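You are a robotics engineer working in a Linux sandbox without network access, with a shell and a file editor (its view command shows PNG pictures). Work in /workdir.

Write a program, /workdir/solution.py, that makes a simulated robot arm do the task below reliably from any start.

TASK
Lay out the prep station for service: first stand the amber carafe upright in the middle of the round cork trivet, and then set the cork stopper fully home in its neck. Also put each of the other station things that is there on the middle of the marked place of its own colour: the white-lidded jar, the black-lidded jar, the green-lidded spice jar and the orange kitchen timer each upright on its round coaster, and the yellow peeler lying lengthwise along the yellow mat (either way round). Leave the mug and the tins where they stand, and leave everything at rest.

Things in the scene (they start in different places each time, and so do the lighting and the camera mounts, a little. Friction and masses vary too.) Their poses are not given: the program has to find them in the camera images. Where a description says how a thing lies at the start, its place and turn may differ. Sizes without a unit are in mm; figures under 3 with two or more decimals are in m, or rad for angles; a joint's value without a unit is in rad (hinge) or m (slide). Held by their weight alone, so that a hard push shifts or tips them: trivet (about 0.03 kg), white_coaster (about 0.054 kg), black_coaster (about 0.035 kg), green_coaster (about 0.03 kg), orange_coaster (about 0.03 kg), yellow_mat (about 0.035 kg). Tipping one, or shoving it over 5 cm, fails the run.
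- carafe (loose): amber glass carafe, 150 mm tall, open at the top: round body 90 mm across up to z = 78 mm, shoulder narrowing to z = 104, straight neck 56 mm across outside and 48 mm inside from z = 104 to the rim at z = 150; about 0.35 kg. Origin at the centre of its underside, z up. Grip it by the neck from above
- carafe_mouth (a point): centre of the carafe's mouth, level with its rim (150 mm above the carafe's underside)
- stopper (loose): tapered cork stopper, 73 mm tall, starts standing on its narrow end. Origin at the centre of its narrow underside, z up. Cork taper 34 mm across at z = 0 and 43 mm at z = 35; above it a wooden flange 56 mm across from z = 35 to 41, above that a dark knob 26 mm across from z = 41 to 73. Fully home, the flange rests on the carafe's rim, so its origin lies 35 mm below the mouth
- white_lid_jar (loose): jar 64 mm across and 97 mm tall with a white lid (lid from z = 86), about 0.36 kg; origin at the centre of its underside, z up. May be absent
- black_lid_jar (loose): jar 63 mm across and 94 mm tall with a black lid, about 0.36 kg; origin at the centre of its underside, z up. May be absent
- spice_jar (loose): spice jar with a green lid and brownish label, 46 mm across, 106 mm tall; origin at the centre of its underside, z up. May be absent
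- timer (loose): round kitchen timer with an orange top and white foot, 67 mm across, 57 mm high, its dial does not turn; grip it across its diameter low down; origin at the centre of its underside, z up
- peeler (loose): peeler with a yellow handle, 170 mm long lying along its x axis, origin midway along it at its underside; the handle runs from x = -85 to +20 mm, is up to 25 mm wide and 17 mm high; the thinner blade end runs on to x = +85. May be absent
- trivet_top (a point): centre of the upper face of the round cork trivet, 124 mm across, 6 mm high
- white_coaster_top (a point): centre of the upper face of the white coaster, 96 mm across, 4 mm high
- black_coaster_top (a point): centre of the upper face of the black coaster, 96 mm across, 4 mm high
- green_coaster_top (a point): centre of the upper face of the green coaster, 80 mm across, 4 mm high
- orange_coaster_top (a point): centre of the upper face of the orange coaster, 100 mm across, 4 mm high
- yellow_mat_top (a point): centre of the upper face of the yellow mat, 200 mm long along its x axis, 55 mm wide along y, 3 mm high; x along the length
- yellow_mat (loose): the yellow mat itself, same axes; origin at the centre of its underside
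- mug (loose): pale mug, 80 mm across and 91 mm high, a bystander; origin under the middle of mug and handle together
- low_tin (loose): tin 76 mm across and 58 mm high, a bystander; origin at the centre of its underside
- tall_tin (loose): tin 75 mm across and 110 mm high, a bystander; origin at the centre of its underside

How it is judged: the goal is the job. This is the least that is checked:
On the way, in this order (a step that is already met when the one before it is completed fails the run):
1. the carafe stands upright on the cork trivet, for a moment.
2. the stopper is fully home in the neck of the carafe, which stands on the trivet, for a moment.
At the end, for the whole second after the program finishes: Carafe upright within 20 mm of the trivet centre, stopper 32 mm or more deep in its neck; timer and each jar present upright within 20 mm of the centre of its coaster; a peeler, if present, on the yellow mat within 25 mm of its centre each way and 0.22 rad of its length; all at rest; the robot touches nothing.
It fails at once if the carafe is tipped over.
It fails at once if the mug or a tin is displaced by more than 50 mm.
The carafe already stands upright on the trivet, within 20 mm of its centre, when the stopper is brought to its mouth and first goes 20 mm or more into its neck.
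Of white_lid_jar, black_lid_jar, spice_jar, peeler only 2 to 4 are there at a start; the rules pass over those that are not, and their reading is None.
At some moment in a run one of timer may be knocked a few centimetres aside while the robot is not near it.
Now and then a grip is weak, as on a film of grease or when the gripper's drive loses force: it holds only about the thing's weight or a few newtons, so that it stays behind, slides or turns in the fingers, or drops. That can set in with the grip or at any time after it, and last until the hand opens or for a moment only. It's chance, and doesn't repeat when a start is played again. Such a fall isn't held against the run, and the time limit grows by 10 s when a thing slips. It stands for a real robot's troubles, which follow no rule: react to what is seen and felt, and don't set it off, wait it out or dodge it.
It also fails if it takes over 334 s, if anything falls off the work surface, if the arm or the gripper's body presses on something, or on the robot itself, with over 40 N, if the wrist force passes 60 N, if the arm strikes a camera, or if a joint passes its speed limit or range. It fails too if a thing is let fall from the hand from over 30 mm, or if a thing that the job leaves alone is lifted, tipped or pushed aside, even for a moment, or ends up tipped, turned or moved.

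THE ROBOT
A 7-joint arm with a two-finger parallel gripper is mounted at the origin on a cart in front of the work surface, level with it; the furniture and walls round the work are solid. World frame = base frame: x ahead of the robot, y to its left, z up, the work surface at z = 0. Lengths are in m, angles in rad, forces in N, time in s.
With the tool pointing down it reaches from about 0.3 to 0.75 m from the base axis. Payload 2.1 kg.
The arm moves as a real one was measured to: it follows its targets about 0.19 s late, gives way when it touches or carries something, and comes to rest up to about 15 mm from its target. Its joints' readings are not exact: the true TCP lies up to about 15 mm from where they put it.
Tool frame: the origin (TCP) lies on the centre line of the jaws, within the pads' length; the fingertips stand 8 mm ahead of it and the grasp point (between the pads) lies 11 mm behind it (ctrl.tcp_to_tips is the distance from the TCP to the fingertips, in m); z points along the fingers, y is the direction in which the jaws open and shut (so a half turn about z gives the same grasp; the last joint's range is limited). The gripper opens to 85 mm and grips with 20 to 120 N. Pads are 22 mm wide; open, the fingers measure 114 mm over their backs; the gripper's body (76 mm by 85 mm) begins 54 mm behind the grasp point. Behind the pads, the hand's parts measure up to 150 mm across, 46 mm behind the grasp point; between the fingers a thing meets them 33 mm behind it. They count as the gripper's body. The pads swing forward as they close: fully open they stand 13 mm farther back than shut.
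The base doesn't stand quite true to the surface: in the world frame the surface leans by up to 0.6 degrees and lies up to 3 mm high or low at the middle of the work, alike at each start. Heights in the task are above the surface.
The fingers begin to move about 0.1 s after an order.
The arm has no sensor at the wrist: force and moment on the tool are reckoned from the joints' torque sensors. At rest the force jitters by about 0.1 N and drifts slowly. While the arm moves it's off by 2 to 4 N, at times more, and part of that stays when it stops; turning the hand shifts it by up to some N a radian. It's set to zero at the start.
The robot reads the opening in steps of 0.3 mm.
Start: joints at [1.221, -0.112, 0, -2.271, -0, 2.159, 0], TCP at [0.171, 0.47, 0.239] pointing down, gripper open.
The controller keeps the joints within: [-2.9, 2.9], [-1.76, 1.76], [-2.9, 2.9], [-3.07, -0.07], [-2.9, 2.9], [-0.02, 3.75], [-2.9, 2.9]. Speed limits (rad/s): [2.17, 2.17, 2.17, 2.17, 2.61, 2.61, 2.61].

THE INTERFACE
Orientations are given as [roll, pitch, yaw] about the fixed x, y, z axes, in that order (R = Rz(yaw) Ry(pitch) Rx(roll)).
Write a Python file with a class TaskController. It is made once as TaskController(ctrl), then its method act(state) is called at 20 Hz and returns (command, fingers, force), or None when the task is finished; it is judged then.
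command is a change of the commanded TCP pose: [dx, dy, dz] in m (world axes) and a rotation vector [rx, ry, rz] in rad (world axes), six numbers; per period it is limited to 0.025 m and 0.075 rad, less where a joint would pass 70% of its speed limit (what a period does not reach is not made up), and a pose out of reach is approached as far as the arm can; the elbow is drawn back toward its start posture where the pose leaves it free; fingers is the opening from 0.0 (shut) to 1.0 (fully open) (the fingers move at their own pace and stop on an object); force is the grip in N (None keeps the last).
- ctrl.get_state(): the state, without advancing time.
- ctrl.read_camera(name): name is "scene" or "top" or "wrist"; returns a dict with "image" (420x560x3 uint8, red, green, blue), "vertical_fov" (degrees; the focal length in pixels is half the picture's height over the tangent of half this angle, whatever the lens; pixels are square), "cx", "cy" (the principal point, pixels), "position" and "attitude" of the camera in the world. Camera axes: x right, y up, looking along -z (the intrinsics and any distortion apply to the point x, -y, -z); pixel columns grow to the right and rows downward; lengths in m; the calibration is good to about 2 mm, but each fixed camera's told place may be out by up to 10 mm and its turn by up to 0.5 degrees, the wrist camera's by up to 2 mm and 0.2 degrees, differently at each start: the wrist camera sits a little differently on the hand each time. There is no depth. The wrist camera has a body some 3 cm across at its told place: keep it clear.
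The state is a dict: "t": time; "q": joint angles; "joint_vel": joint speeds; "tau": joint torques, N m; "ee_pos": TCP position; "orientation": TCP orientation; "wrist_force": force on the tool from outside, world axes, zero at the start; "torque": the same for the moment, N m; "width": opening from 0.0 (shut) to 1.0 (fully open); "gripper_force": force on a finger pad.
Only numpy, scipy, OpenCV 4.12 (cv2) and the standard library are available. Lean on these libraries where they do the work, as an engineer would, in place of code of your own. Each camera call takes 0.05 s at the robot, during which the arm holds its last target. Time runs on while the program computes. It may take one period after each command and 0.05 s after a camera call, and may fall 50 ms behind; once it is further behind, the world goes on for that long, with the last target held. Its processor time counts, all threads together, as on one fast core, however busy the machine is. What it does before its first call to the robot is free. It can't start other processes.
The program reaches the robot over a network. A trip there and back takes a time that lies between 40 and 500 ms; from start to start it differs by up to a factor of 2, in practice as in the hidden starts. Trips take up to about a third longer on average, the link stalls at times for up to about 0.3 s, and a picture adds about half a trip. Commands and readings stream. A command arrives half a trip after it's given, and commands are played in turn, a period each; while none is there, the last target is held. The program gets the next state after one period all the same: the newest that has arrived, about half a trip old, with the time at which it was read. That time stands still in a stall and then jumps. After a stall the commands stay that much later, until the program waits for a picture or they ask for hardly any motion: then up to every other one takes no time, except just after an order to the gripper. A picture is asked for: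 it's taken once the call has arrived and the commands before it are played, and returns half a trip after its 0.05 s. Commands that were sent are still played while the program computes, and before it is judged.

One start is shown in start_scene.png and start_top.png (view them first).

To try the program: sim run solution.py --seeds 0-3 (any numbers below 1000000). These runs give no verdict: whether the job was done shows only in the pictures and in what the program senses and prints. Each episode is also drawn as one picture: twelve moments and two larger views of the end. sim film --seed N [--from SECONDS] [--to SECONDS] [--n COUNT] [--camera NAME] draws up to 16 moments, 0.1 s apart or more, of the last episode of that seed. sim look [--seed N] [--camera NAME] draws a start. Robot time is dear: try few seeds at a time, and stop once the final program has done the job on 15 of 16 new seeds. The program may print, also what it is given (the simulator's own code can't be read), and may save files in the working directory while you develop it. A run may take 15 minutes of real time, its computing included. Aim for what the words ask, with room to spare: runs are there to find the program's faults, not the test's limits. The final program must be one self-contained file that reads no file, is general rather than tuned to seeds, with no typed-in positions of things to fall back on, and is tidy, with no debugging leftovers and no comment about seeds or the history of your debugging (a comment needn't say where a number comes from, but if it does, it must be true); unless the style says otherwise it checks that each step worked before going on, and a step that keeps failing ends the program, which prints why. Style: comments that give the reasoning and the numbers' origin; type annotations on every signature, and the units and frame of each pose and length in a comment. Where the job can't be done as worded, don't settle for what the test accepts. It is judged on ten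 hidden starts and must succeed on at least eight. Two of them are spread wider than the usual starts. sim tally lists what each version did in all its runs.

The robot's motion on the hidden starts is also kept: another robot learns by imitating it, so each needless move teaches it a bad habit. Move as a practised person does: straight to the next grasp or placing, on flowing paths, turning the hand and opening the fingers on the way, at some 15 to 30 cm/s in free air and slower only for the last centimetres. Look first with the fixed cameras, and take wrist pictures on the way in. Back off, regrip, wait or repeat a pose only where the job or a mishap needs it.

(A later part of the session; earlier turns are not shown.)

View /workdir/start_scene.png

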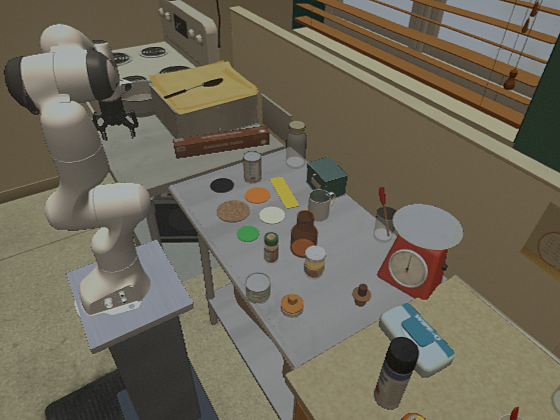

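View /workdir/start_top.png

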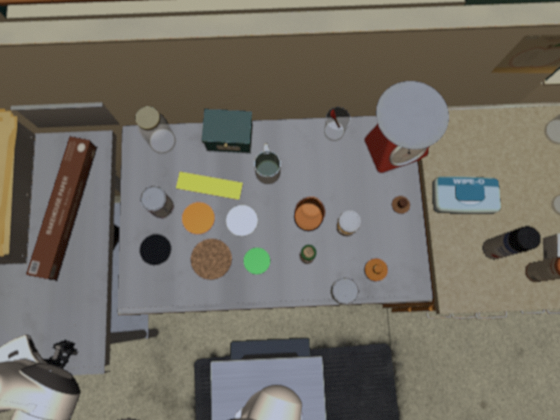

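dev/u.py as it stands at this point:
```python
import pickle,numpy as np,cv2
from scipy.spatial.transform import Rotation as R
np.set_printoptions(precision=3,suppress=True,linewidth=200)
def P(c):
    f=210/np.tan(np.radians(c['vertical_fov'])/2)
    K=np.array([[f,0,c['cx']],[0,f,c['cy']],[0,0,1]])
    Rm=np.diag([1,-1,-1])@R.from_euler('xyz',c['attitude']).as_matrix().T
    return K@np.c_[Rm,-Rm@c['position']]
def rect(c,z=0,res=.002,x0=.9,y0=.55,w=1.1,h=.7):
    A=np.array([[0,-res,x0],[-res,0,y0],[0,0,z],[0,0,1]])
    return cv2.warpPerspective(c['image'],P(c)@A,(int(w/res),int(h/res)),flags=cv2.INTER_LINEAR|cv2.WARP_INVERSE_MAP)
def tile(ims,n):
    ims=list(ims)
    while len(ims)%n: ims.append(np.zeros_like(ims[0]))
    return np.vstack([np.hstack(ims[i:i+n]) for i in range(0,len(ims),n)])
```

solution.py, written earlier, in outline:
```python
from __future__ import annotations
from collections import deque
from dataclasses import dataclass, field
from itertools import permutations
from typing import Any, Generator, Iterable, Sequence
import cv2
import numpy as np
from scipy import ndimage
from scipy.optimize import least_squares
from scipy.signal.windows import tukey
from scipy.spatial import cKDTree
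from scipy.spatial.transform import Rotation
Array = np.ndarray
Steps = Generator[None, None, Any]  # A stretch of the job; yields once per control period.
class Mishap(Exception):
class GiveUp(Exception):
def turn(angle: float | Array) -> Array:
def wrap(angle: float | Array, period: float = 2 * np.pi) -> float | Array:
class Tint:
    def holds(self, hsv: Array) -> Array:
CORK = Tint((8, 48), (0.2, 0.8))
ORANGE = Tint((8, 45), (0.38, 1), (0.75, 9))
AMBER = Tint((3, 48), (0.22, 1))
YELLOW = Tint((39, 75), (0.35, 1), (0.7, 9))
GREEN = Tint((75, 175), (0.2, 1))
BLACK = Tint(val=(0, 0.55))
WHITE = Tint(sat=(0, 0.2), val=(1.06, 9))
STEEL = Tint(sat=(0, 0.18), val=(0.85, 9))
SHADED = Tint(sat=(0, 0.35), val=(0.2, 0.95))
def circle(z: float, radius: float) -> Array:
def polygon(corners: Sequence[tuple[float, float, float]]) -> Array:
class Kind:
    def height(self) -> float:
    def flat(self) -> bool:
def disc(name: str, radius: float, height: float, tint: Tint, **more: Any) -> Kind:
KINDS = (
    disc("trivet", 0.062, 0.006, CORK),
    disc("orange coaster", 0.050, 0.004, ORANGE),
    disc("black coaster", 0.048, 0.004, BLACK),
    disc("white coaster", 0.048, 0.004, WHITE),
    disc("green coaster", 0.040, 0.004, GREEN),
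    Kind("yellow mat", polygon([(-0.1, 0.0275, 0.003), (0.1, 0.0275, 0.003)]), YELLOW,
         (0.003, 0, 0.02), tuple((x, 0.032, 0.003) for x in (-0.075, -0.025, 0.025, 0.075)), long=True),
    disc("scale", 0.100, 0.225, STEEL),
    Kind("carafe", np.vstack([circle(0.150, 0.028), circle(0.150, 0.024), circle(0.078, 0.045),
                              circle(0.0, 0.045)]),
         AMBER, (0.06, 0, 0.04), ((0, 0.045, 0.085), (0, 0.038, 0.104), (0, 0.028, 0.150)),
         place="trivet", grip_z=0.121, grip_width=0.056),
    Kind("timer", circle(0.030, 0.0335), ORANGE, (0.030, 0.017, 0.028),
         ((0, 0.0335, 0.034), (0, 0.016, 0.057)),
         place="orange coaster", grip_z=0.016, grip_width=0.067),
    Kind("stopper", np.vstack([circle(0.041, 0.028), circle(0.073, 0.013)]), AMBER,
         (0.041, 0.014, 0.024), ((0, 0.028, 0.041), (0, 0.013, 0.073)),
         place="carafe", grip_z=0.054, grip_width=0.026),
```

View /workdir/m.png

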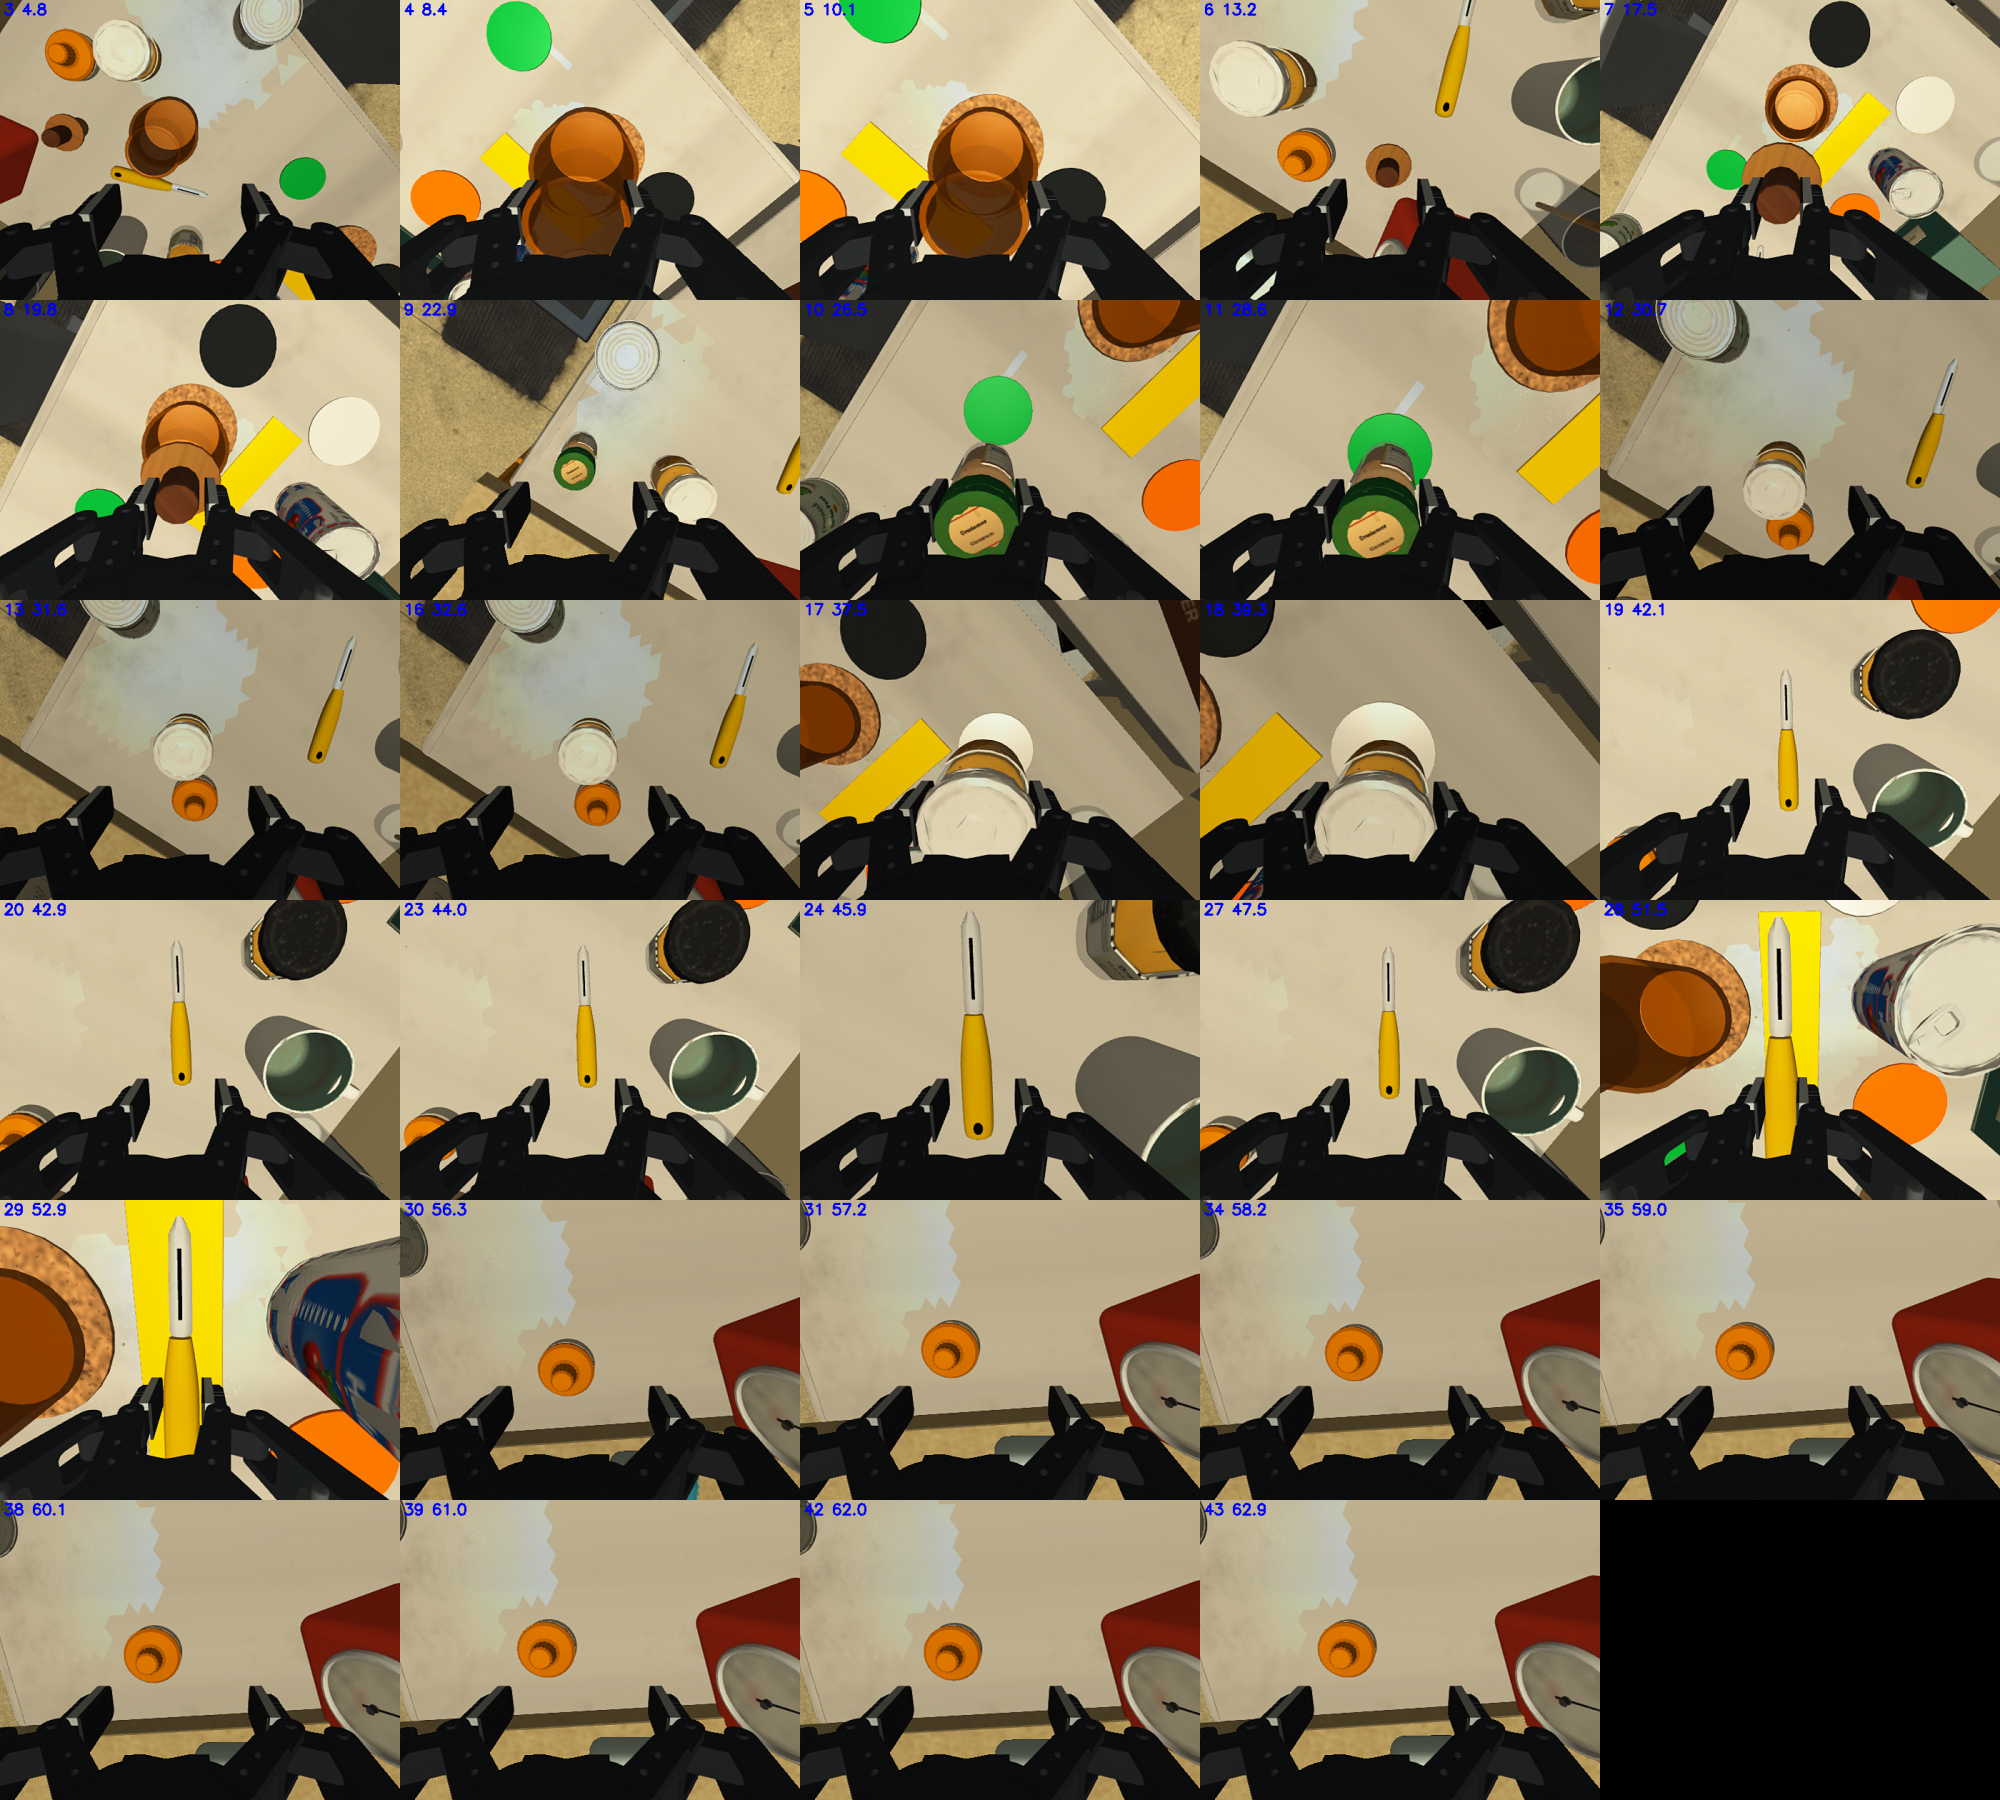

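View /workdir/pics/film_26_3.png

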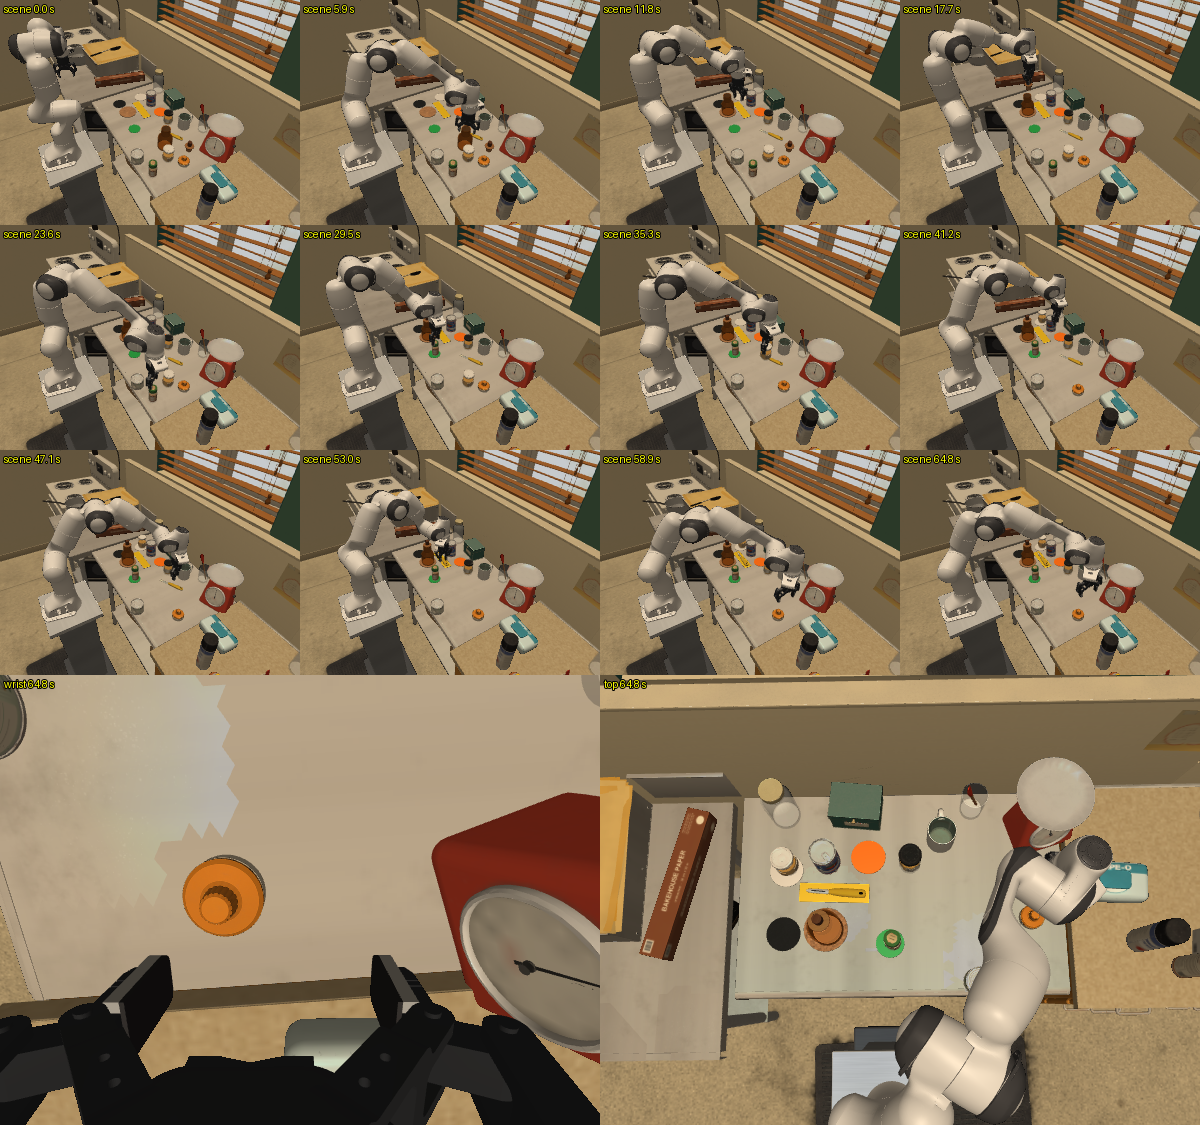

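```bash
cd /workdir; cat > dev/lg.py <<'E'
from u import *
import sys
np.set_printoptions(precision=1,suppress=True,linewidth=200,formatter={'float':lambda x:f'{x:6.1f}'})
log,pics,said=pickle.load(open(f'data/run_{sys.argv[1]}.pkl','rb'))
S=dict(said);pk={p['k'] for p in pics}
r=[float(a) for a in sys.argv[2:]]
for i,l in enumerate(log):
    st=l['st']
    if any(a<=st['t']<=b for a,b in zip(r[::2],r[1::2])):
        o=st['orientation']
        print(f"{st['t']:.2f}",l['want'][:3]*1e3,(st['ee_pos']-l['want'][:3])*1e3,l['trim'][:3]*1e3,np.degrees([o[0]%(2*np.pi)-np.pi,o[1]]),st['wrist_force'],f"w{st['width']*85:.1f}/{l['cmd'][1]*85:.0f} g{st['gripper_force']:.0f}",'PIC %.0fms'%(l['cpu']*1e3) if i in pk else '',S.get(i,'')[:30])
E
python3 dev/lg.py 0 4.5 6.7 8.3 10.5 17.4 20 44 45.3
```

```bash
cd /workdir; cat > dev/a.py <<'E'
from u import *
import sys; sys.path.insert(0,'/workdir')
from solution import *
log,pics,said=pickle.load(open('data/run_0.pkl','rb'))
K={k.name:k for k in KINDS}
ims=[]
for i,n,xy in ((3,'timer',(.55,-.4)),(6,'timer',(.55,-.4)),(30,'timer',(.53,-.4)),(12,'white-lidded jar',(.49,-.335)),(9,'spice jar',(.35,-.38)),(19,'black-lidded jar',(.668,-.07)),(19,'peeler',(.63,-.19)),(3,'carafe',(.53,-.24))):
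    v=View(pics[i],14);k=K[n]
    c=(v.long_candidates if k.long else v.round_candidates)(k,Window(np.array(xy),(.04,.04),.0015),.004)
    s=max((v.fit(k,p,.004) for p in c[:3]),key=lambda s:s.support);print(n,s,v.tint_share(k,s.pose),v.table_rgb)
    S=4;im=cv2.resize(v.image,None,fx=S,fy=S,interpolation=cv2.INTER_CUBIC)
    for e in v.edges: im[int(e[1]*S+2),int(e[0]*S+2)]=(0,255,255)
    pp=v.project(placed(k.outline[:,:3],s.pose))*S+1.5
    for p in pp: cv2.circle(im,tuple(p.astype(int)),1,(255,0,255),-1)
    ims.append(cv2.getRectSubPix(im,(500,800 if 0 else 600),tuple(pp.mean(0))))
cv2.imwrite('m.png',tile(ims,4)[...,::-1])
E
python3 dev/a.py
```

View /workdir/m.png

```text
4.52 [ 516.5 -212.7  232.0] [ -49.3   79.1   13.4] [   0.1   -0.5    0.0] [  -0.1   -0.5] [  -0.5   -1.1   -0.8] w77.1/77 g0  
4.57 [ 520.9 -221.4  226.4] [ -47.8   76.6   19.3] [   0.1   -0.5    0.0] [  -0.2   -0.6] [  -0.4   -0.6   -2.1] w77.1/77 g0  
4.62 [ 524.4 -228.2  219.5] [ -45.2   72.1   26.4] [   0.1   -0.5    0.0] [  -0.2   -0.6] [   0.7    0.5   -2.1] w77.1/77 g0  
4.67 [ 526.8 -233.0  211.6] [ -41.6   65.5   34.1] [   0.1   -0.5    0.0] [  -0.3   -0.7] [   0.1   -1.2   -2.4] w77.1/77 g0  
4.72 [ 528.2 -235.9  203.5] [ -37.0   57.2   41.8] [   0.1   -0.5    0.0] [  -0.4   -0.8] [  -0.7   -0.1   -0.7] w77.1/77 g0  
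4.76 [ 528.3 -235.9  198.8] [ -32.3   48.0   45.5] [   0.1   -0.5    0.0] [  -0.4   -0.8] [  -1.8   -0.7   -1.5] w77.1/77 g0 PIC 40ms see carafe [ 0.8  1.1  4.7 -0.
5.02 [ 528.4 -235.9  192.6] [ -12.3    5.3   25.6] [   0.9   -0.5    0.0] [  -0.1   -0.0] [   1.5   -2.7   -2.3] w77.1/77 g0  
5.07 [ 528.7 -236.0  184.9] [ -11.1    2.1   26.6] [   1.7   -0.5    0.0] [   0.0    0.4] [   2.3   -2.6   -1.4] w77.1/77 g0  
5.11 [ 529.1 -236.2  176.9] [ -10.5    0.8   30.1] [   2.6   -0.5   -0.3] [   0.2    0.6] [   0.2   -2.2   -2.2] w77.1/77 g0  
5.17 [ 529.4 -236.3  168.9] [  -9.6    0.2   33.7] [   3.3   -0.5   -0.6] [   0.3    1.0] [   0.3   -0.4   -4.5] w77.1/77 g0  
5.22 [ 529.7 -236.4  160.9] [  -8.6    0.6   39.0] [   4.0   -0.5   -0.7] [   0.3    1.0] [  -0.0   -0.6   -3.1] w77.1/77 g0  
5.27 [ 529.8 -236.4  153.0] [  -7.3    1.4   44.3] [   4.5   -0.6   -1.2] [   0.3    1.0] [  -1.0    0.3   -2.8] w77.1/77 g0  
5.32 [ 529.9 -236.5  146.1] [  -5.6    2.1   48.4] [   4.9   -0.7   -1.3] [   0.2    0.9] [   0.7   -1.3    0.4] w77.1/77 g0  
5.37 [ 529.9 -236.5  140.2] [  -3.7    2.5   50.7] [   5.1   -0.9   -1.3] [   0.1    0.7] [  -0.2   -1.2   -0.6] w77.1/77 g0  
5.41 [ 529.9 -236.5  135.1] [  -2.0    2.5   51.7] [   5.1   -1.1   -1.3] [   0.1    0.6] [   0.2   -2.2   -0.8] w77.1/77 g0  
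5.47 [ 529.9 -236.5  131.1] [   0.0    2.2   48.9] [   5.1   -1.2   -1.3] [  -0.0    0.5] [   0.1   -1.1   -0.4] w77.1/77 g0  
5.52 [ 529.9 -236.5  128.0] [   1.4    1.9   44.9] [   5.0   -1.4   -1.3] [  -0.1    0.4] [   1.1   -0.8   -2.4] w77.1/77 g0  
5.57 [ 529.9 -236.5  126.0] [   2.4    1.4   39.0] [   4.8   -1.5   -1.3] [  -0.1    0.4] [   0.3   -0.4   -0.3] w77.1/77 g0  
5.62 [ 529.9 -236.5  125.7] [   2.9    0.9   31.3] [   4.5   -1.6   -1.3] [  -0.1    0.4] [   0.9   -1.8   -3.0] w77.1/77 g0  
5.66 [ 529.9 -236.5  125.7] [   3.1    0.5   24.7] [   4.2   -1.6   -1.3] [  -0.0    0.4] [  -0.1   -0.8   -1.9] w77.1/77 g0  
5.72 [ 529.9 -236.5  125.7] [   3.1   -0.1   16.3] [   4.0   -1.6   -1.3] [   0.0    0.5] [   1.7   -0.2   -2.5] w77.1/77 g0  
5.76 [ 529.9 -236.5  125.7] [   3.0   -0.5   11.2] [   3.7   -1.6   -1.3] [   0.1    0.6] [   0.6   -1.3   -1.8] w77.1/77 g0  
5.81 [ 529.9 -236.5  125.7] [   2.9   -1.0    6.1] [   3.4   -1.5   -1.3] [   0.2    0.6] [   1.0   -1.2   -1.2] w77.1/77 g0  
5.87 [ 529.9 -236.5  125.7] [   2.7   -1.5    1.8] [   3.2   -1.4   -1.3] [   0.2    0.7] [   0.2   -1.3   -3.7] w77.1/0 g0  
5.91 [ 529.9 -236.5  125.7] [   2.7   -1.7   -0.1] [   2.9   -1.2   -1.3] [   0.3    0.7] [  -1.2   -0.9   -4.4] w77.1/0 g0  
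5.97 [ 529.9 -236.5  125.7] [   2.7   -1.8   -1.4] [   2.7   -1.0   -1.2] [   0.3    0.6] [   0.2   -1.1   -2.9] w77.1/0 g0  
6.02 [ 529.9 -236.5  125.7] [   2.9   -1.9   -1.8] [   2.4   -0.9   -1.0] [   0.4    0.5] [  -0.1    0.1   -1.9] w77.1/0 g0  
6.06 [ 529.9 -236.5  125.7] [   3.0   -2.0   -2.1] [   2.2   -0.7   -0.8] [   0.4    0.4] [  -0.4    0.4   -1.4] w77.1/0 g0  
6.12 [ 529.9 -236.5  125.7] [   3.3   -2.2   -2.5] [   1.9   -0.5   -0.6] [   0.4    0.2] [  -0.1    0.9   -1.8] w71.2/0 g0  
6.17 [ 529.9 -236.5  125.7] [   3.5   -2.1   -2.8] [   1.5   -0.3   -0.4] [   0.4    0.1] [  -1.5    1.6    1.5] w64.3/0 g1  
6.22 [ 529.9 -236.5  125.7] [   3.7   -1.9   -3.0] [   1.2   -0.1   -0.1] [   0.4   -0.0] [  -0.4   -0.3   -0.8] w57.0/0 g0  
6.27 [ 529.9 -236.5  125.7] [   4.9   -2.1   -1.2] [   0.8    0.1   -0.0] [   0.2   -0.2] [   2.1   -0.3   -3.2] w54.9/0 g66  
6.32 [ 529.9 -236.5  126.0] [   4.9   -1.8   -1.4] [   0.3    0.2    0.1] [   0.3   -0.4] [   1.4   -0.8   -4.1] w54.9/0 g66  gripped w 54.9 err [ 4.9 -1.8 
6.37 [ 529.9 -236.5  127.2] [   4.3   -1.2   -3.8] [  -0.1    0.3    0.3] [   0.4   -0.4] [  -0.3    1.4    1.3] w54.9/0 g66  
6.42 [ 529.9 -236.5  129.8] [   4.7   -0.9   -6.3] [  -0.5    0.4    0.5] [   0.4   -0.6] [  -0.3   -0.9   -0.3] w54.9/0 g66  
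6.46 [ 529.9 -236.5  134.0] [   4.8   -0.9  -10.5] [  -0.9    0.5    0.7] [   0.4   -0.7] [  -0.3   -1.0    0.1] w54.9/0 g66  
6.52 [ 529.9 -236.5  139.8] [   4.8   -1.0  -16.2] [  -1.3    0.6    0.9] [   0.4   -0.7] [  -0.6   -0.9    0.1] w54.9/0 g66  
6.57 [ 529.8 -236.1  146.9] [   4.7   -1.6  -23.3] [  -1.8    0.7    1.1] [   0.4   -0.8] [  -0.5   -0.5    0.1] w54.9/0 g66  
6.62 [ 529.7 -234.6  154.9] [   4.6   -3.2  -31.2] [  -2.2    0.8    1.2] [   0.4   -0.8] [   0.6   -0.5   -0.6] w54.9/0 g66  
6.66 [ 529.3 -231.4  163.3] [   4.8   -6.5  -39.4] [  -2.5    0.9    1.4] [   0.4   -0.8] [   0.1   -0.4   -2.0] w54.9/0 g66  
8.32 [ 483.8  164.5  188.0] [   7.3  -80.4   -1.5] [  -4.5    1.4    3.0] [   0.9    0.3] [  -0.0   -2.0   -5.4] w54.9/0 g66  
8.37 [ 483.2  169.8  183.6] [   5.6  -73.2    2.9] [  -4.5    1.4    3.0] [   0.9    0.4] [  -0.4   -0.8   -5.8] w54.9/0 g66  
8.42 [ 483.3  169.9  179.5] [   2.9  -60.9    7.0] [  -4.5    1.4    3.0] [   0.8    0.4] [  -0.8   -1.8   -7.3] w54.9/0 g66 PIC 27ms see trivet [ 5.9  1.7  0.  -0.
8.71 [ 483.6  170.3  173.9] [ -12.0   -2.2   11.2] [  -3.6    1.4    3.0] [   0.5    0.2] [  -1.3    1.9   -4.8] w54.9/0 g66  
8.76 [ 484.2  171.1  167.4] [ -13.6    0.9   16.6] [  -2.7    1.2    2.9] [   0.5    0.2] [  -0.8    1.7   -6.3] w54.9/0 g66  
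8.80 [ 484.9  172.2  160.9] [ -14.7    1.2   22.2] [  -1.8    0.9    2.6] [   0.5    0.2] [  -0.9    0.6   -5.9] w54.9/0 g66  
8.86 [ 485.7  173.4  154.6] [ -15.5    0.2   27.3] [  -0.9    0.6    2.4] [   0.6    0.3] [  -0.2   -0.7   -6.5] w54.9/0 g66  
8.91 [ 486.5  174.5  149.3] [ -15.6   -1.4   31.4] [   0.0    0.3    2.3] [   0.5    0.3] [  -1.5   -0.7   -5.0] w54.9/0 g66  
8.96 [ 487.0  175.3  144.9] [ -14.9   -2.6   33.9] [   0.9    0.0    1.8] [   0.5    0.2] [  -0.1   -1.0   -5.2] w54.9/0 g66  
9.01 [ 487.3  175.8  141.5] [ -13.5   -3.3   34.5] [   1.8   -0.1    1.6] [   0.4    0.1] [   0.7   -1.7   -4.6] w54.9/0 g66  
9.06 [ 487.4  175.9  139.1] [ -11.7   -3.5   33.0] [   2.5   -0.1    1.6] [   0.2   -0.0] [  -0.5    0.3   -4.4] w54.9/0 g66  
9.10 [ 487.4  175.9  137.9] [ -10.1   -3.5   30.1] [   3.1   -0.1    1.6] [   0.2   -0.1] [   0.1   -1.5   -4.7] w54.9/0 g66  
9.16 [ 487.4  175.9  136.6] [  -8.1   -3.3   24.6] [   3.5   -0.1    1.6] [   0.1   -0.1] [  -1.4   -1.7   -6.3] w54.9/0 g66  
9.21 [ 487.4  175.9  135.4] [  -6.6   -3.1   19.5] [   3.9   -0.1    1.6] [   0.1   -0.1] [  -1.0   -1.6   -5.6] w54.9/0 g66  
9.26 [ 487.4  175.9  134.1] [  -5.5   -3.0   14.5] [   4.2   -0.0    1.6] [   0.1   -0.1] [  -0.7   -1.9   -5.8] w54.9/0 g66  
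9.31 [ 487.4  175.9  132.9] [  -4.8   -2.9   10.0] [   4.6    0.1    1.6] [   0.1    0.0] [   0.3    0.1   -6.7] w54.9/0 g66  
9.36 [ 487.4  175.9  131.6] [  -4.4   -3.0    6.3] [   4.6    0.1    1.6] [   0.2    0.1] [  -0.8   -1.0   -7.4] w54.9/0 g66  
9.40 [ 487.4  175.9  131.2] [  -4.3   -3.0    3.5] [   4.6    0.1    1.6] [   0.2    0.2] [   0.4   -1.8   -7.3] w54.9/0 g66  
9.46 [ 487.4  175.9  131.2] [  -4.2   -3.1    0.1] [   4.6    0.1    1.6] [   0.2    0.3] [  -0.6   -1.1   -6.6] w54.9/0 g66  
9.51 [ 487.4  175.9  131.2] [  -3.8   -3.2   -0.8] [   4.6    0.1    1.6] [   0.2    0.3] [   0.3   -1.0   -4.3] w54.9/0 g65  
9.55 [ 487.4  175.9  131.2] [  -2.9   -3.0   -0.3] [   4.6    0.1    1.6] [   0.1    0.2] [   0.9   -1.0   -4.3] w54.9/0 g66  
9.61 [ 487.4  175.9  131.2] [  -2.5   -2.8   -0.5] [   4.6    0.1    1.6] [   0.1    0.1] [   0.3   -1.2   -5.2] w54.9/0 g66  
9.66 [ 487.4  175.9  129.9] [  -2.5   -2.8    0.3] [   4.6    0.1    1.6] [   0.1    0.2] [  -1.7   -2.1    1.1] w54.9/0 g66  
9.71 [ 487.4  175.9  128.7] [  -2.3   -2.7    1.7] [   4.6    0.1    1.6] [   0.1    0.1] [  -0.3   -1.3   -3.3] w54.9/0 g66  
9.76 [ 487.4  175.9  127.4] [  -2.3   -2.6    2.9] [   4.6    0.1    1.6] [   0.1    0.1] [  -0.5   -1.5   -2.5] w54.9/0 g66  
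9.81 [ 487.4  175.9  126.2] [  -2.3   -2.6    4.2] [   4.6    0.1    1.6] [   0.0    0.1] [  -0.7   -1.4   -2.5] w54.9/0 g66  
9.86 [ 487.4  175.9  124.9] [  -2.3   -2.6    5.4] [   4.6    0.1    1.6] [   0.0    0.2] [  -1.0   -1.4   -2.4] w54.9/0 g66  
9.91 [ 487.4  175.9  123.7] [  -2.3   -2.6    6.6] [   4.6    0.1    1.6] [   0.0    0.2] [  -1.0   -1.5   -1.7] w54.9/0 g66  
9.96 [ 487.4  175.9  129.3] [  -2.3   -2.6    1.0] [   4.6    0.1    1.6] [   0.0    0.2] [  -1.3   -1.4   -1.1] w54.9/77 g66  touch True err [-2.3 -2.6 -3.9
10.00 [ 487.4  175.9  129.3] [  -2.3   -2.6    1.0] [   4.6    0.1    1.6] [   0.0    0.2] [  -1.2   -1.3   -0.8] w54.9/77 g66  
10.06 [ 487.4  175.9  129.3] [  -2.3   -2.5    1.0] [   4.6    0.1    1.6] [  -0.0    0.2] [  -1.6   -1.2   -0.4] w54.9/77 g66  
10.11 [ 487.4  175.9  129.6] [  -2.1   -2.5    0.7] [   4.8    0.3    1.5] [  -0.0    0.1] [  -1.7   -1.1    0.6] w54.9/77 g66 PIC 27ms left [ 1.1 -0.2  2.  -0. ] sup
10.35 [ 487.4  175.9  130.9] [  -0.3   -2.0    0.2] [   4.8    0.5    1.4] [  -0.2   -0.1] [  -0.8   -2.0   -2.3] w76.8/77 g0  
10.40 [ 487.4  175.9  133.5] [   0.1   -1.9   -2.2] [   4.8    0.7    1.2] [  -0.2   -0.1] [  -0.9   -1.1   -3.0] w77.1/77 g0  
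10.45 [ 487.4  175.9  137.8] [   0.4   -1.9   -6.2] [   4.8    0.9    1.0] [  -0.2   -0.2] [  -2.0   -0.9   -2.5] w77.1/77 g0  
10.49 [ 487.4  175.9  143.5] [   0.5   -1.8  -11.8] [   4.7    1.0    0.8] [  -0.2   -0.2] [  -2.1   -1.1   -2.1] w77.1/77 g0  
17.45 [ 486.9  166.3  266.1] [  26.2  -67.2    4.6] [   1.8   -3.7   -2.6] [  -1.1    0.2] [   1.0   -2.8   -3.6] w24.3/0 g59  
17.49 [ 486.9  166.2  263.0] [  22.9  -57.1    7.7] [   1.8   -3.7   -2.6] [  -1.2    0.1] [  -1.1   -2.1   -3.5] w24.3/0 g59 PIC 44ms see carafe [   0.3   -5.7    0
17.75 [ 486.9  166.1  259.0] [   6.0   -6.7    7.5] [   1.8   -3.7   -2.6] [  -1.1   -0.3] [  -0.7    0.2   -1.7] w24.3/0 g59  
17.80 [ 486.9  165.7  255.0] [   4.0   -2.5    9.7] [   1.6   -3.7   -2.6] [  -1.1   -0.3] [  -0.9   -0.7   -1.7] w24.3/0 g59  
17.84 [ 486.9  165.3  251.0] [   3.0   -0.6   12.5] [   1.3   -3.5   -2.6] [  -1.1   -0.3] [  -0.4    0.0   -2.7] w24.3/0 g59  
17.90 [ 486.9  164.8  247.0] [   2.4   -0.1   15.4] [   1.1   -3.4   -2.5] [  -1.2   -0.3] [  -0.1   -1.8   -2.2] w24.3/0 g59  
17.94 [ 486.9  164.5  243.0] [   2.4   -0.2   18.6] [   0.9   -3.2   -2.4] [  -1.2   -0.3] [  -0.1   -1.4   -1.5] w24.3/0 g59  
18.00 [ 487.0  164.3  239.0] [   2.7   -0.9   21.2] [   0.7   -3.0   -2.5] [  -1.0   -0.3] [  -0.4   -1.7   -1.8] w24.3/0 g59  
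18.05 [ 487.0  164.3  235.0] [   2.9   -1.8   23.2] [   0.4   -2.7   -2.5] [  -0.9   -0.4] [  -1.2   -4.1   -2.7] w24.3/0 g59  
18.09 [ 487.0  164.3  231.0] [   2.9   -2.6   25.0] [   0.1   -2.4   -2.5] [  -0.8   -0.4] [  -0.0   -0.9   -1.1] w24.3/0 g59  
18.14 [ 487.0  164.3  227.0] [   2.8   -3.7   25.9] [  -0.1   -2.0   -2.5] [  -0.7   -0.4] [   0.7   -3.7   -1.1] w24.3/0 g59  
18.20 [ 487.0  164.3  223.0] [   2.4   -4.9   25.9] [  -0.3   -1.5   -2.5] [  -0.6   -0.5] [   0.8   -3.8   -2.1] w24.3/0 g59  
18.25 [ 487.0  164.3  219.0] [   2.0   -5.7   26.2] [  -0.5   -1.0   -2.5] [  -0.5   -0.5] [  -0.7   -3.1   -1.7] w24.3/0 g59  
18.30 [ 487.0  164.3  215.0] [   1.6   -6.1   26.3] [  -0.7   -0.4   -2.5] [  -0.4   -0.5] [   1.3   -1.5   -2.5] w24.3/0 g59  
18.35 [ 487.0  164.3  211.0] [   1.1   -6.2   26.3] [  -0.7    0.1   -2.5] [  -0.3   -0.4] [   0.9   -2.5   -1.7] w24.3/0 g59  
18.40 [ 487.0  164.3  207.0] [   0.7   -6.1   26.2] [  -0.8    0.7   -2.5] [  -0.2   -0.4] [  -0.2   -3.7   -3.6] w24.3/0 g59  
18.44 [ 487.0  164.3  203.0] [   0.3   -5.9   26.8] [  -0.8    1.2   -2.5] [  -0.2   -0.4] [  -0.4   -3.2   -3.2] w24.3/0 g59  
18.50 [ 487.0  164.3  199.0] [  -0.1   -5.4   26.0] [  -0.8    1.7   -2.5] [  -0.1   -0.4] [   0.3   -4.1   -2.4] w24.3/0 g59  
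18.55 [ 487.0  164.3  195.0] [  -0.5   -4.8   26.0] [  -0.8    2.1   -2.5] [  -0.1   -0.3] [   0.0   -1.5   -2.2] w24.3/0 g59  
18.60 [ 487.0  164.3  191.0] [  -0.8   -4.3   25.9] [  -0.7    2.5   -2.5] [  -0.0   -0.3] [  -0.3   -1.2   -1.9] w24.3/0 g59  
18.65 [ 487.0  164.3  187.0] [  -1.0   -3.6   26.0] [  -0.6    2.8   -2.5] [   0.0   -0.2] [  -0.5   -1.2   -3.1] w24.3/0 g59  
18.70 [ 487.0  164.3  183.2] [  -1.1   -2.9   26.0] [  -0.5    3.1   -2.5] [   0.1   -0.2] [  -1.8   -0.9   -1.7] w24.3/0 g59  
18.74 [ 487.0  164.3  180.4] [  -1.3   -2.3   25.5] [  -0.4    3.3   -2.5] [   0.1   -0.1] [  -0.8   -2.2   -2.3] w24.3/0 g59  
18.78 [ 487.0  164.3  178.7] [  -1.4   -1.8   24.0] [  -0.3    3.5   -2.5] [   0.1   -0.1] [  -0.3   -1.7   -3.1] w24.3/0 g59  
18.85 [ 487.0  164.3  177.4] [  -1.6   -1.1   19.9] [  -0.1    3.6   -2.5] [   0.2    0.0] [  -0.5   -1.0   -2.2] w24.3/0 g59  
18.89 [ 487.0  164.3  176.2] [  -1.6   -0.7   17.9] [   0.0    3.6   -2.5] [   0.2    0.1] [  -1.4   -2.9   -1.7] w24.3/0 g59  
18.95 [ 487.0  164.3  174.9] [  -1.6   -0.2   14.5] [   0.2    3.6   -2.5] [   0.2    0.1] [   0.6   -2.6   -3.4] w24.3/0 g59  
19.00 [ 487.0  164.3  173.7] [  -1.6    0.2   12.0] [   0.3    3.6   -2.5] [   0.2    0.2] [  -1.6   -2.8   -3.4] w24.3/0 g59  
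19.04 [ 487.0  164.3  172.4] [  -1.6    0.5   10.4] [   0.5    3.6   -2.5] [   0.2    0.3] [   0.5   -2.0   -2.2] w24.3/0 g59  
19.09 [ 487.0  164.3  171.6] [  -0.9    1.0    9.2] [   0.5    3.5   -2.5] [   0.3    0.3] [  -2.2   -2.0   10.1] w24.3/0 g60  
19.15 [ 487.0  164.3  171.6] [   0.2    1.3    9.5] [   0.5    3.4   -2.6] [   0.5    0.2] [  -2.2   -2.5    2.0] w24.3/0 g59  
19.18 [ 487.0  164.3  171.6] [   0.2    1.2    9.5] [   0.5    3.3   -2.8] [   0.5    0.2] [  -2.0   -2.9    2.1] w24.3/0 g59  
19.24 [ 487.0  164.3  171.6] [   0.3    1.3    9.5] [   0.5    3.1   -3.1] [   0.5    0.2] [  -2.7   -2.7    3.3] w24.3/0 g59  
19.30 [ 487.0  164.3  171.6] [   0.5    1.4    9.4] [   0.4    3.0   -3.5] [   0.5    0.2] [  -2.1   -2.7    4.1] w24.3/0 g59  
19.34 [ 487.0  164.3  170.4] [   0.8    1.4   10.7] [   0.4    2.9   -4.1] [   0.6    0.2] [  -1.9   -2.7    4.9] w24.3/0 g59  
19.40 [ 487.0  164.3  169.1] [   1.0    1.5   11.9] [   0.3    2.7   -4.8] [   0.6    0.2] [  -2.3   -3.4    4.5] w24.3/0 g59  
19.45 [ 487.0  164.3  167.9] [   1.1    1.5   13.2] [   0.2    2.6   -5.5] [   0.6    0.2] [  -2.4   -3.2    4.8] w24.3/0 g59  
19.50 [ 487.0  164.3  166.6] [   1.1    1.5   14.4] [   0.1    2.5   -6.4] [   0.6    0.2] [  -2.4   -3.5    4.8] w24.3/0 g59  
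19.55 [ 487.0  164.3  165.4] [   1.0    1.5   15.6] [  -0.0    2.3   -7.2] [   0.6    0.2] [  -2.4   -3.5    5.3] w24.3/0 g59  
19.60 [ 487.0  164.3  179.9] [   1.1    1.5    1.0] [  -0.0    2.3   -7.2] [   0.6    0.2] [  -3.0   -3.7    6.1] w24.3/47 g60  touch True err [ 1.1  1.5  6.3
19.64 [ 487.0  164.3  179.9] [   1.3    1.6    1.0] [  -0.0    2.3   -7.2] [   0.7    0.2] [  -2.8   -3.9    7.2] w24.3/47 g60  
19.69 [ 487.0  164.3  179.9] [   1.4    1.7    0.9] [  -0.0    2.3   -7.2] [   0.7    0.2] [  -1.7   -3.0    7.6] w24.3/47 g60  
19.75 [ 487.0  164.3  180.3] [   2.0    1.9    0.5] [  -0.2    2.2   -8.1] [   0.8    0.1] [  -2.4   -3.0    9.9] w24.3/47 g60 PIC 42ms left [ 0.7  0.4 -2.3  0. ] sup
19.99 [ 487.0  164.3  181.5] [   0.7    1.9   -4.8] [  -0.3    2.0   -7.8] [   0.4    0.3] [  -0.0   -0.7   -0.5] w46.9/47 g0  
44.19 [ 630.7 -202.9  107.6] [  -2.5    1.7   26.6] [  -2.5    2.0   -0.2] [  -0.4    0.9] [  -1.1   -1.6   -1.7] w44.1/44 g0  
44.24 [ 630.3 -202.4   99.9] [  -3.1    1.3   27.5] [  -2.2    1.9   -0.2] [  -0.6    1.0] [  -1.2   -0.6   -2.5] w44.1/44 g0  
44.30 [ 629.7 -201.8   91.9] [  -3.1    0.6   29.7] [  -1.8    1.7   -0.4] [  -0.8    1.2] [   1.4   -2.7   -2.1] w44.1/44 g0  
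44.34 [ 629.0 -201.0   83.9] [  -2.6   -0.1   35.0] [  -1.4    1.5   -0.9] [  -0.8    1.2] [  -0.4   -1.4   -1.9] w44.1/44 g0  
44.40 [ 628.4 -200.3   75.9] [  -2.0   -0.7   40.4] [  -1.0    1.3   -1.1] [  -0.9    1.3] [  -1.6   -2.6   -2.0] w44.1/44 g0  
44.45 [ 627.9 -199.8   67.9] [  -1.1   -1.2   46.3] [  -0.6    1.1   -1.7] [  -0.8    1.2] [  -2.4   -3.1   -0.9] w44.1/44 g0  
44.50 [ 627.7 -199.6   59.9] [  -0.3   -1.3   51.4] [  -0.4    1.0   -2.0] [  -0.7    1.1] [  -0.9   -2.7   -0.6] w44.1/44 g0  
44.54 [ 627.6 -199.5   51.9] [   0.1   -1.3   56.0] [  -0.2    0.9   -2.1] [  -0.5    1.0] [  -1.1   -1.0   -0.7] w44.1/44 g0  
44.59 [ 627.6 -199.5   43.9] [   0.3   -0.9   58.4] [  -0.1    0.8   -2.1] [  -0.4    0.9] [  -0.1   -1.1   -1.8] w44.1/44 g0  
44.65 [ 627.6 -199.5   36.7] [   0.2   -0.4   57.3] [  -0.1    0.8   -2.1] [  -0.3    0.7] [   0.1   -3.0   -1.1] w44.1/44 g0  
44.70 [ 627.6 -199.5   30.5] [  -0.2    0.2   55.2] [  -0.0    0.7   -2.1] [  -0.2    0.6] [  -0.2   -2.6   -1.0] w44.1/44 g0  
44.75 [ 627.6 -199.5   25.2] [  -0.6    0.8   51.6] [   0.0    0.7   -2.1] [  -0.1    0.5] [   0.7   -1.8   -0.4] w44.1/44 g0  
44.79 [ 627.6 -199.5   20.9] [  -1.1    1.2   48.3] [   0.1    0.5   -2.1] [  -0.1    0.5] [   0.2   -0.9   -2.5] w44.1/44 g0  
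44.84 [ 627.6 -199.5   17.6] [  -1.5    1.6   42.4] [   0.3    0.4   -2.1] [  -0.1    0.5] [  -2.5   -1.9   -1.6] w44.1/44 g0  
44.89 [ 627.6 -199.5   15.3] [  -1.8    1.8   35.9] [   0.4    0.2   -2.1] [  -0.1    0.4] [  -1.7   -2.5   -2.7] w44.1/44 g0  
44.94 [ 627.6 -199.5   14.5] [  -2.2    1.9   28.5] [   0.6    0.1   -2.1] [  -0.1    0.4] [   0.2   -2.9   -1.5] w44.1/44 g0  
45.00 [ 627.6 -199.5   14.5] [  -2.5    2.0   19.8] [   0.9   -0.1   -2.1] [  -0.1    0.4] [  -2.7   -1.8   -2.0] w44.1/44 g0  
45.05 [ 627.6 -199.5   14.5] [  -2.8    2.0   13.4] [   1.1   -0.3   -2.1] [  -0.1    0.3] [  -0.5   -2.2   -1.5] w44.1/44 g0  
45.10 [ 627.6 -199.5   14.5] [  -3.1    2.0    8.0] [   1.4   -0.5   -2.1] [  -0.1    0.3] [  -0.8   -3.6   -3.4] w44.1/44 g0  
45.14 [ 627.6 -199.5   14.5] [  -3.4    2.0    4.4] [   1.7   -0.7   -2.1] [  -0.1    0.3] [   0.4   -3.1   -2.8] w44.1/0 g0  
45.20 [ 627.6 -199.5   14.9] [  -3.6    2.0    0.3] [   2.0   -0.8   -2.1] [  -0.1    0.3] [  -4.6    0.2   19.8] w44.1/44 g15  peeler: the jaws closed to 44 
45.24 [ 627.6 -199.5   16.2] [  -2.7    1.9   -0.3] [   2.3   -1.0   -2.1] [   0.0    0.2] [   1.0   -2.3   -0.9] w44.1/44 g0  
45.30 [ 627.6 -199.5   19.0] [  -2.1    1.7   -2.6] [   2.4   -1.2   -2.2] [   0.1    0.2] [  -0.3   -0.8   -2.4] w44.1/44 g0
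```

```text
timer Sighting(pose=array([ 0.552, -0.403,  0.005, -0.   ]), support=0.90625, in_view=1.0) 0.9921875 [190. 176. 144.]
timer Sighting(pose=array([ 0.55 , -0.404,  0.006, -0.   ]), support=0.921875, in_view=1.0) 0.984375 [202. 187. 153.]
timer Sighting(pose=array([ 0.506, -0.407,  0.005, -0.   ]), support=0.984375, in_view=1.0) 1.0 [181. 168. 136.]
white-lidded jar Sighting(pose=array([ 0.486, -0.334,  0.009, -0.   ]), support=0.953125, in_view=1.0) 0.9765625 [170. 157. 127.]
spice jar Sighting(pose=array([ 0.353, -0.381,  0.001,  0.   ]), support=0.96875, in_view=1.0) 1.0 [206. 193. 159.]
black-lidded jar Sighting(pose=array([ 0.67 , -0.068,  0.004, -0.   ]), support=0.578125, in_view=1.0) 1.0 [219. 204. 169.]
peeler Sighting(pose=array([ 0.62 , -0.183,  0.006,  2.074]), support=0.6578947368421053, in_view=1.0) 1.0 [219. 204. 169.]
carafe Sighting(pose=array([ 0.53 , -0.236,  0.006, -0.   ]), support=0.76953125, in_view=1.0) 1.0 [190. 176. 144.]
```

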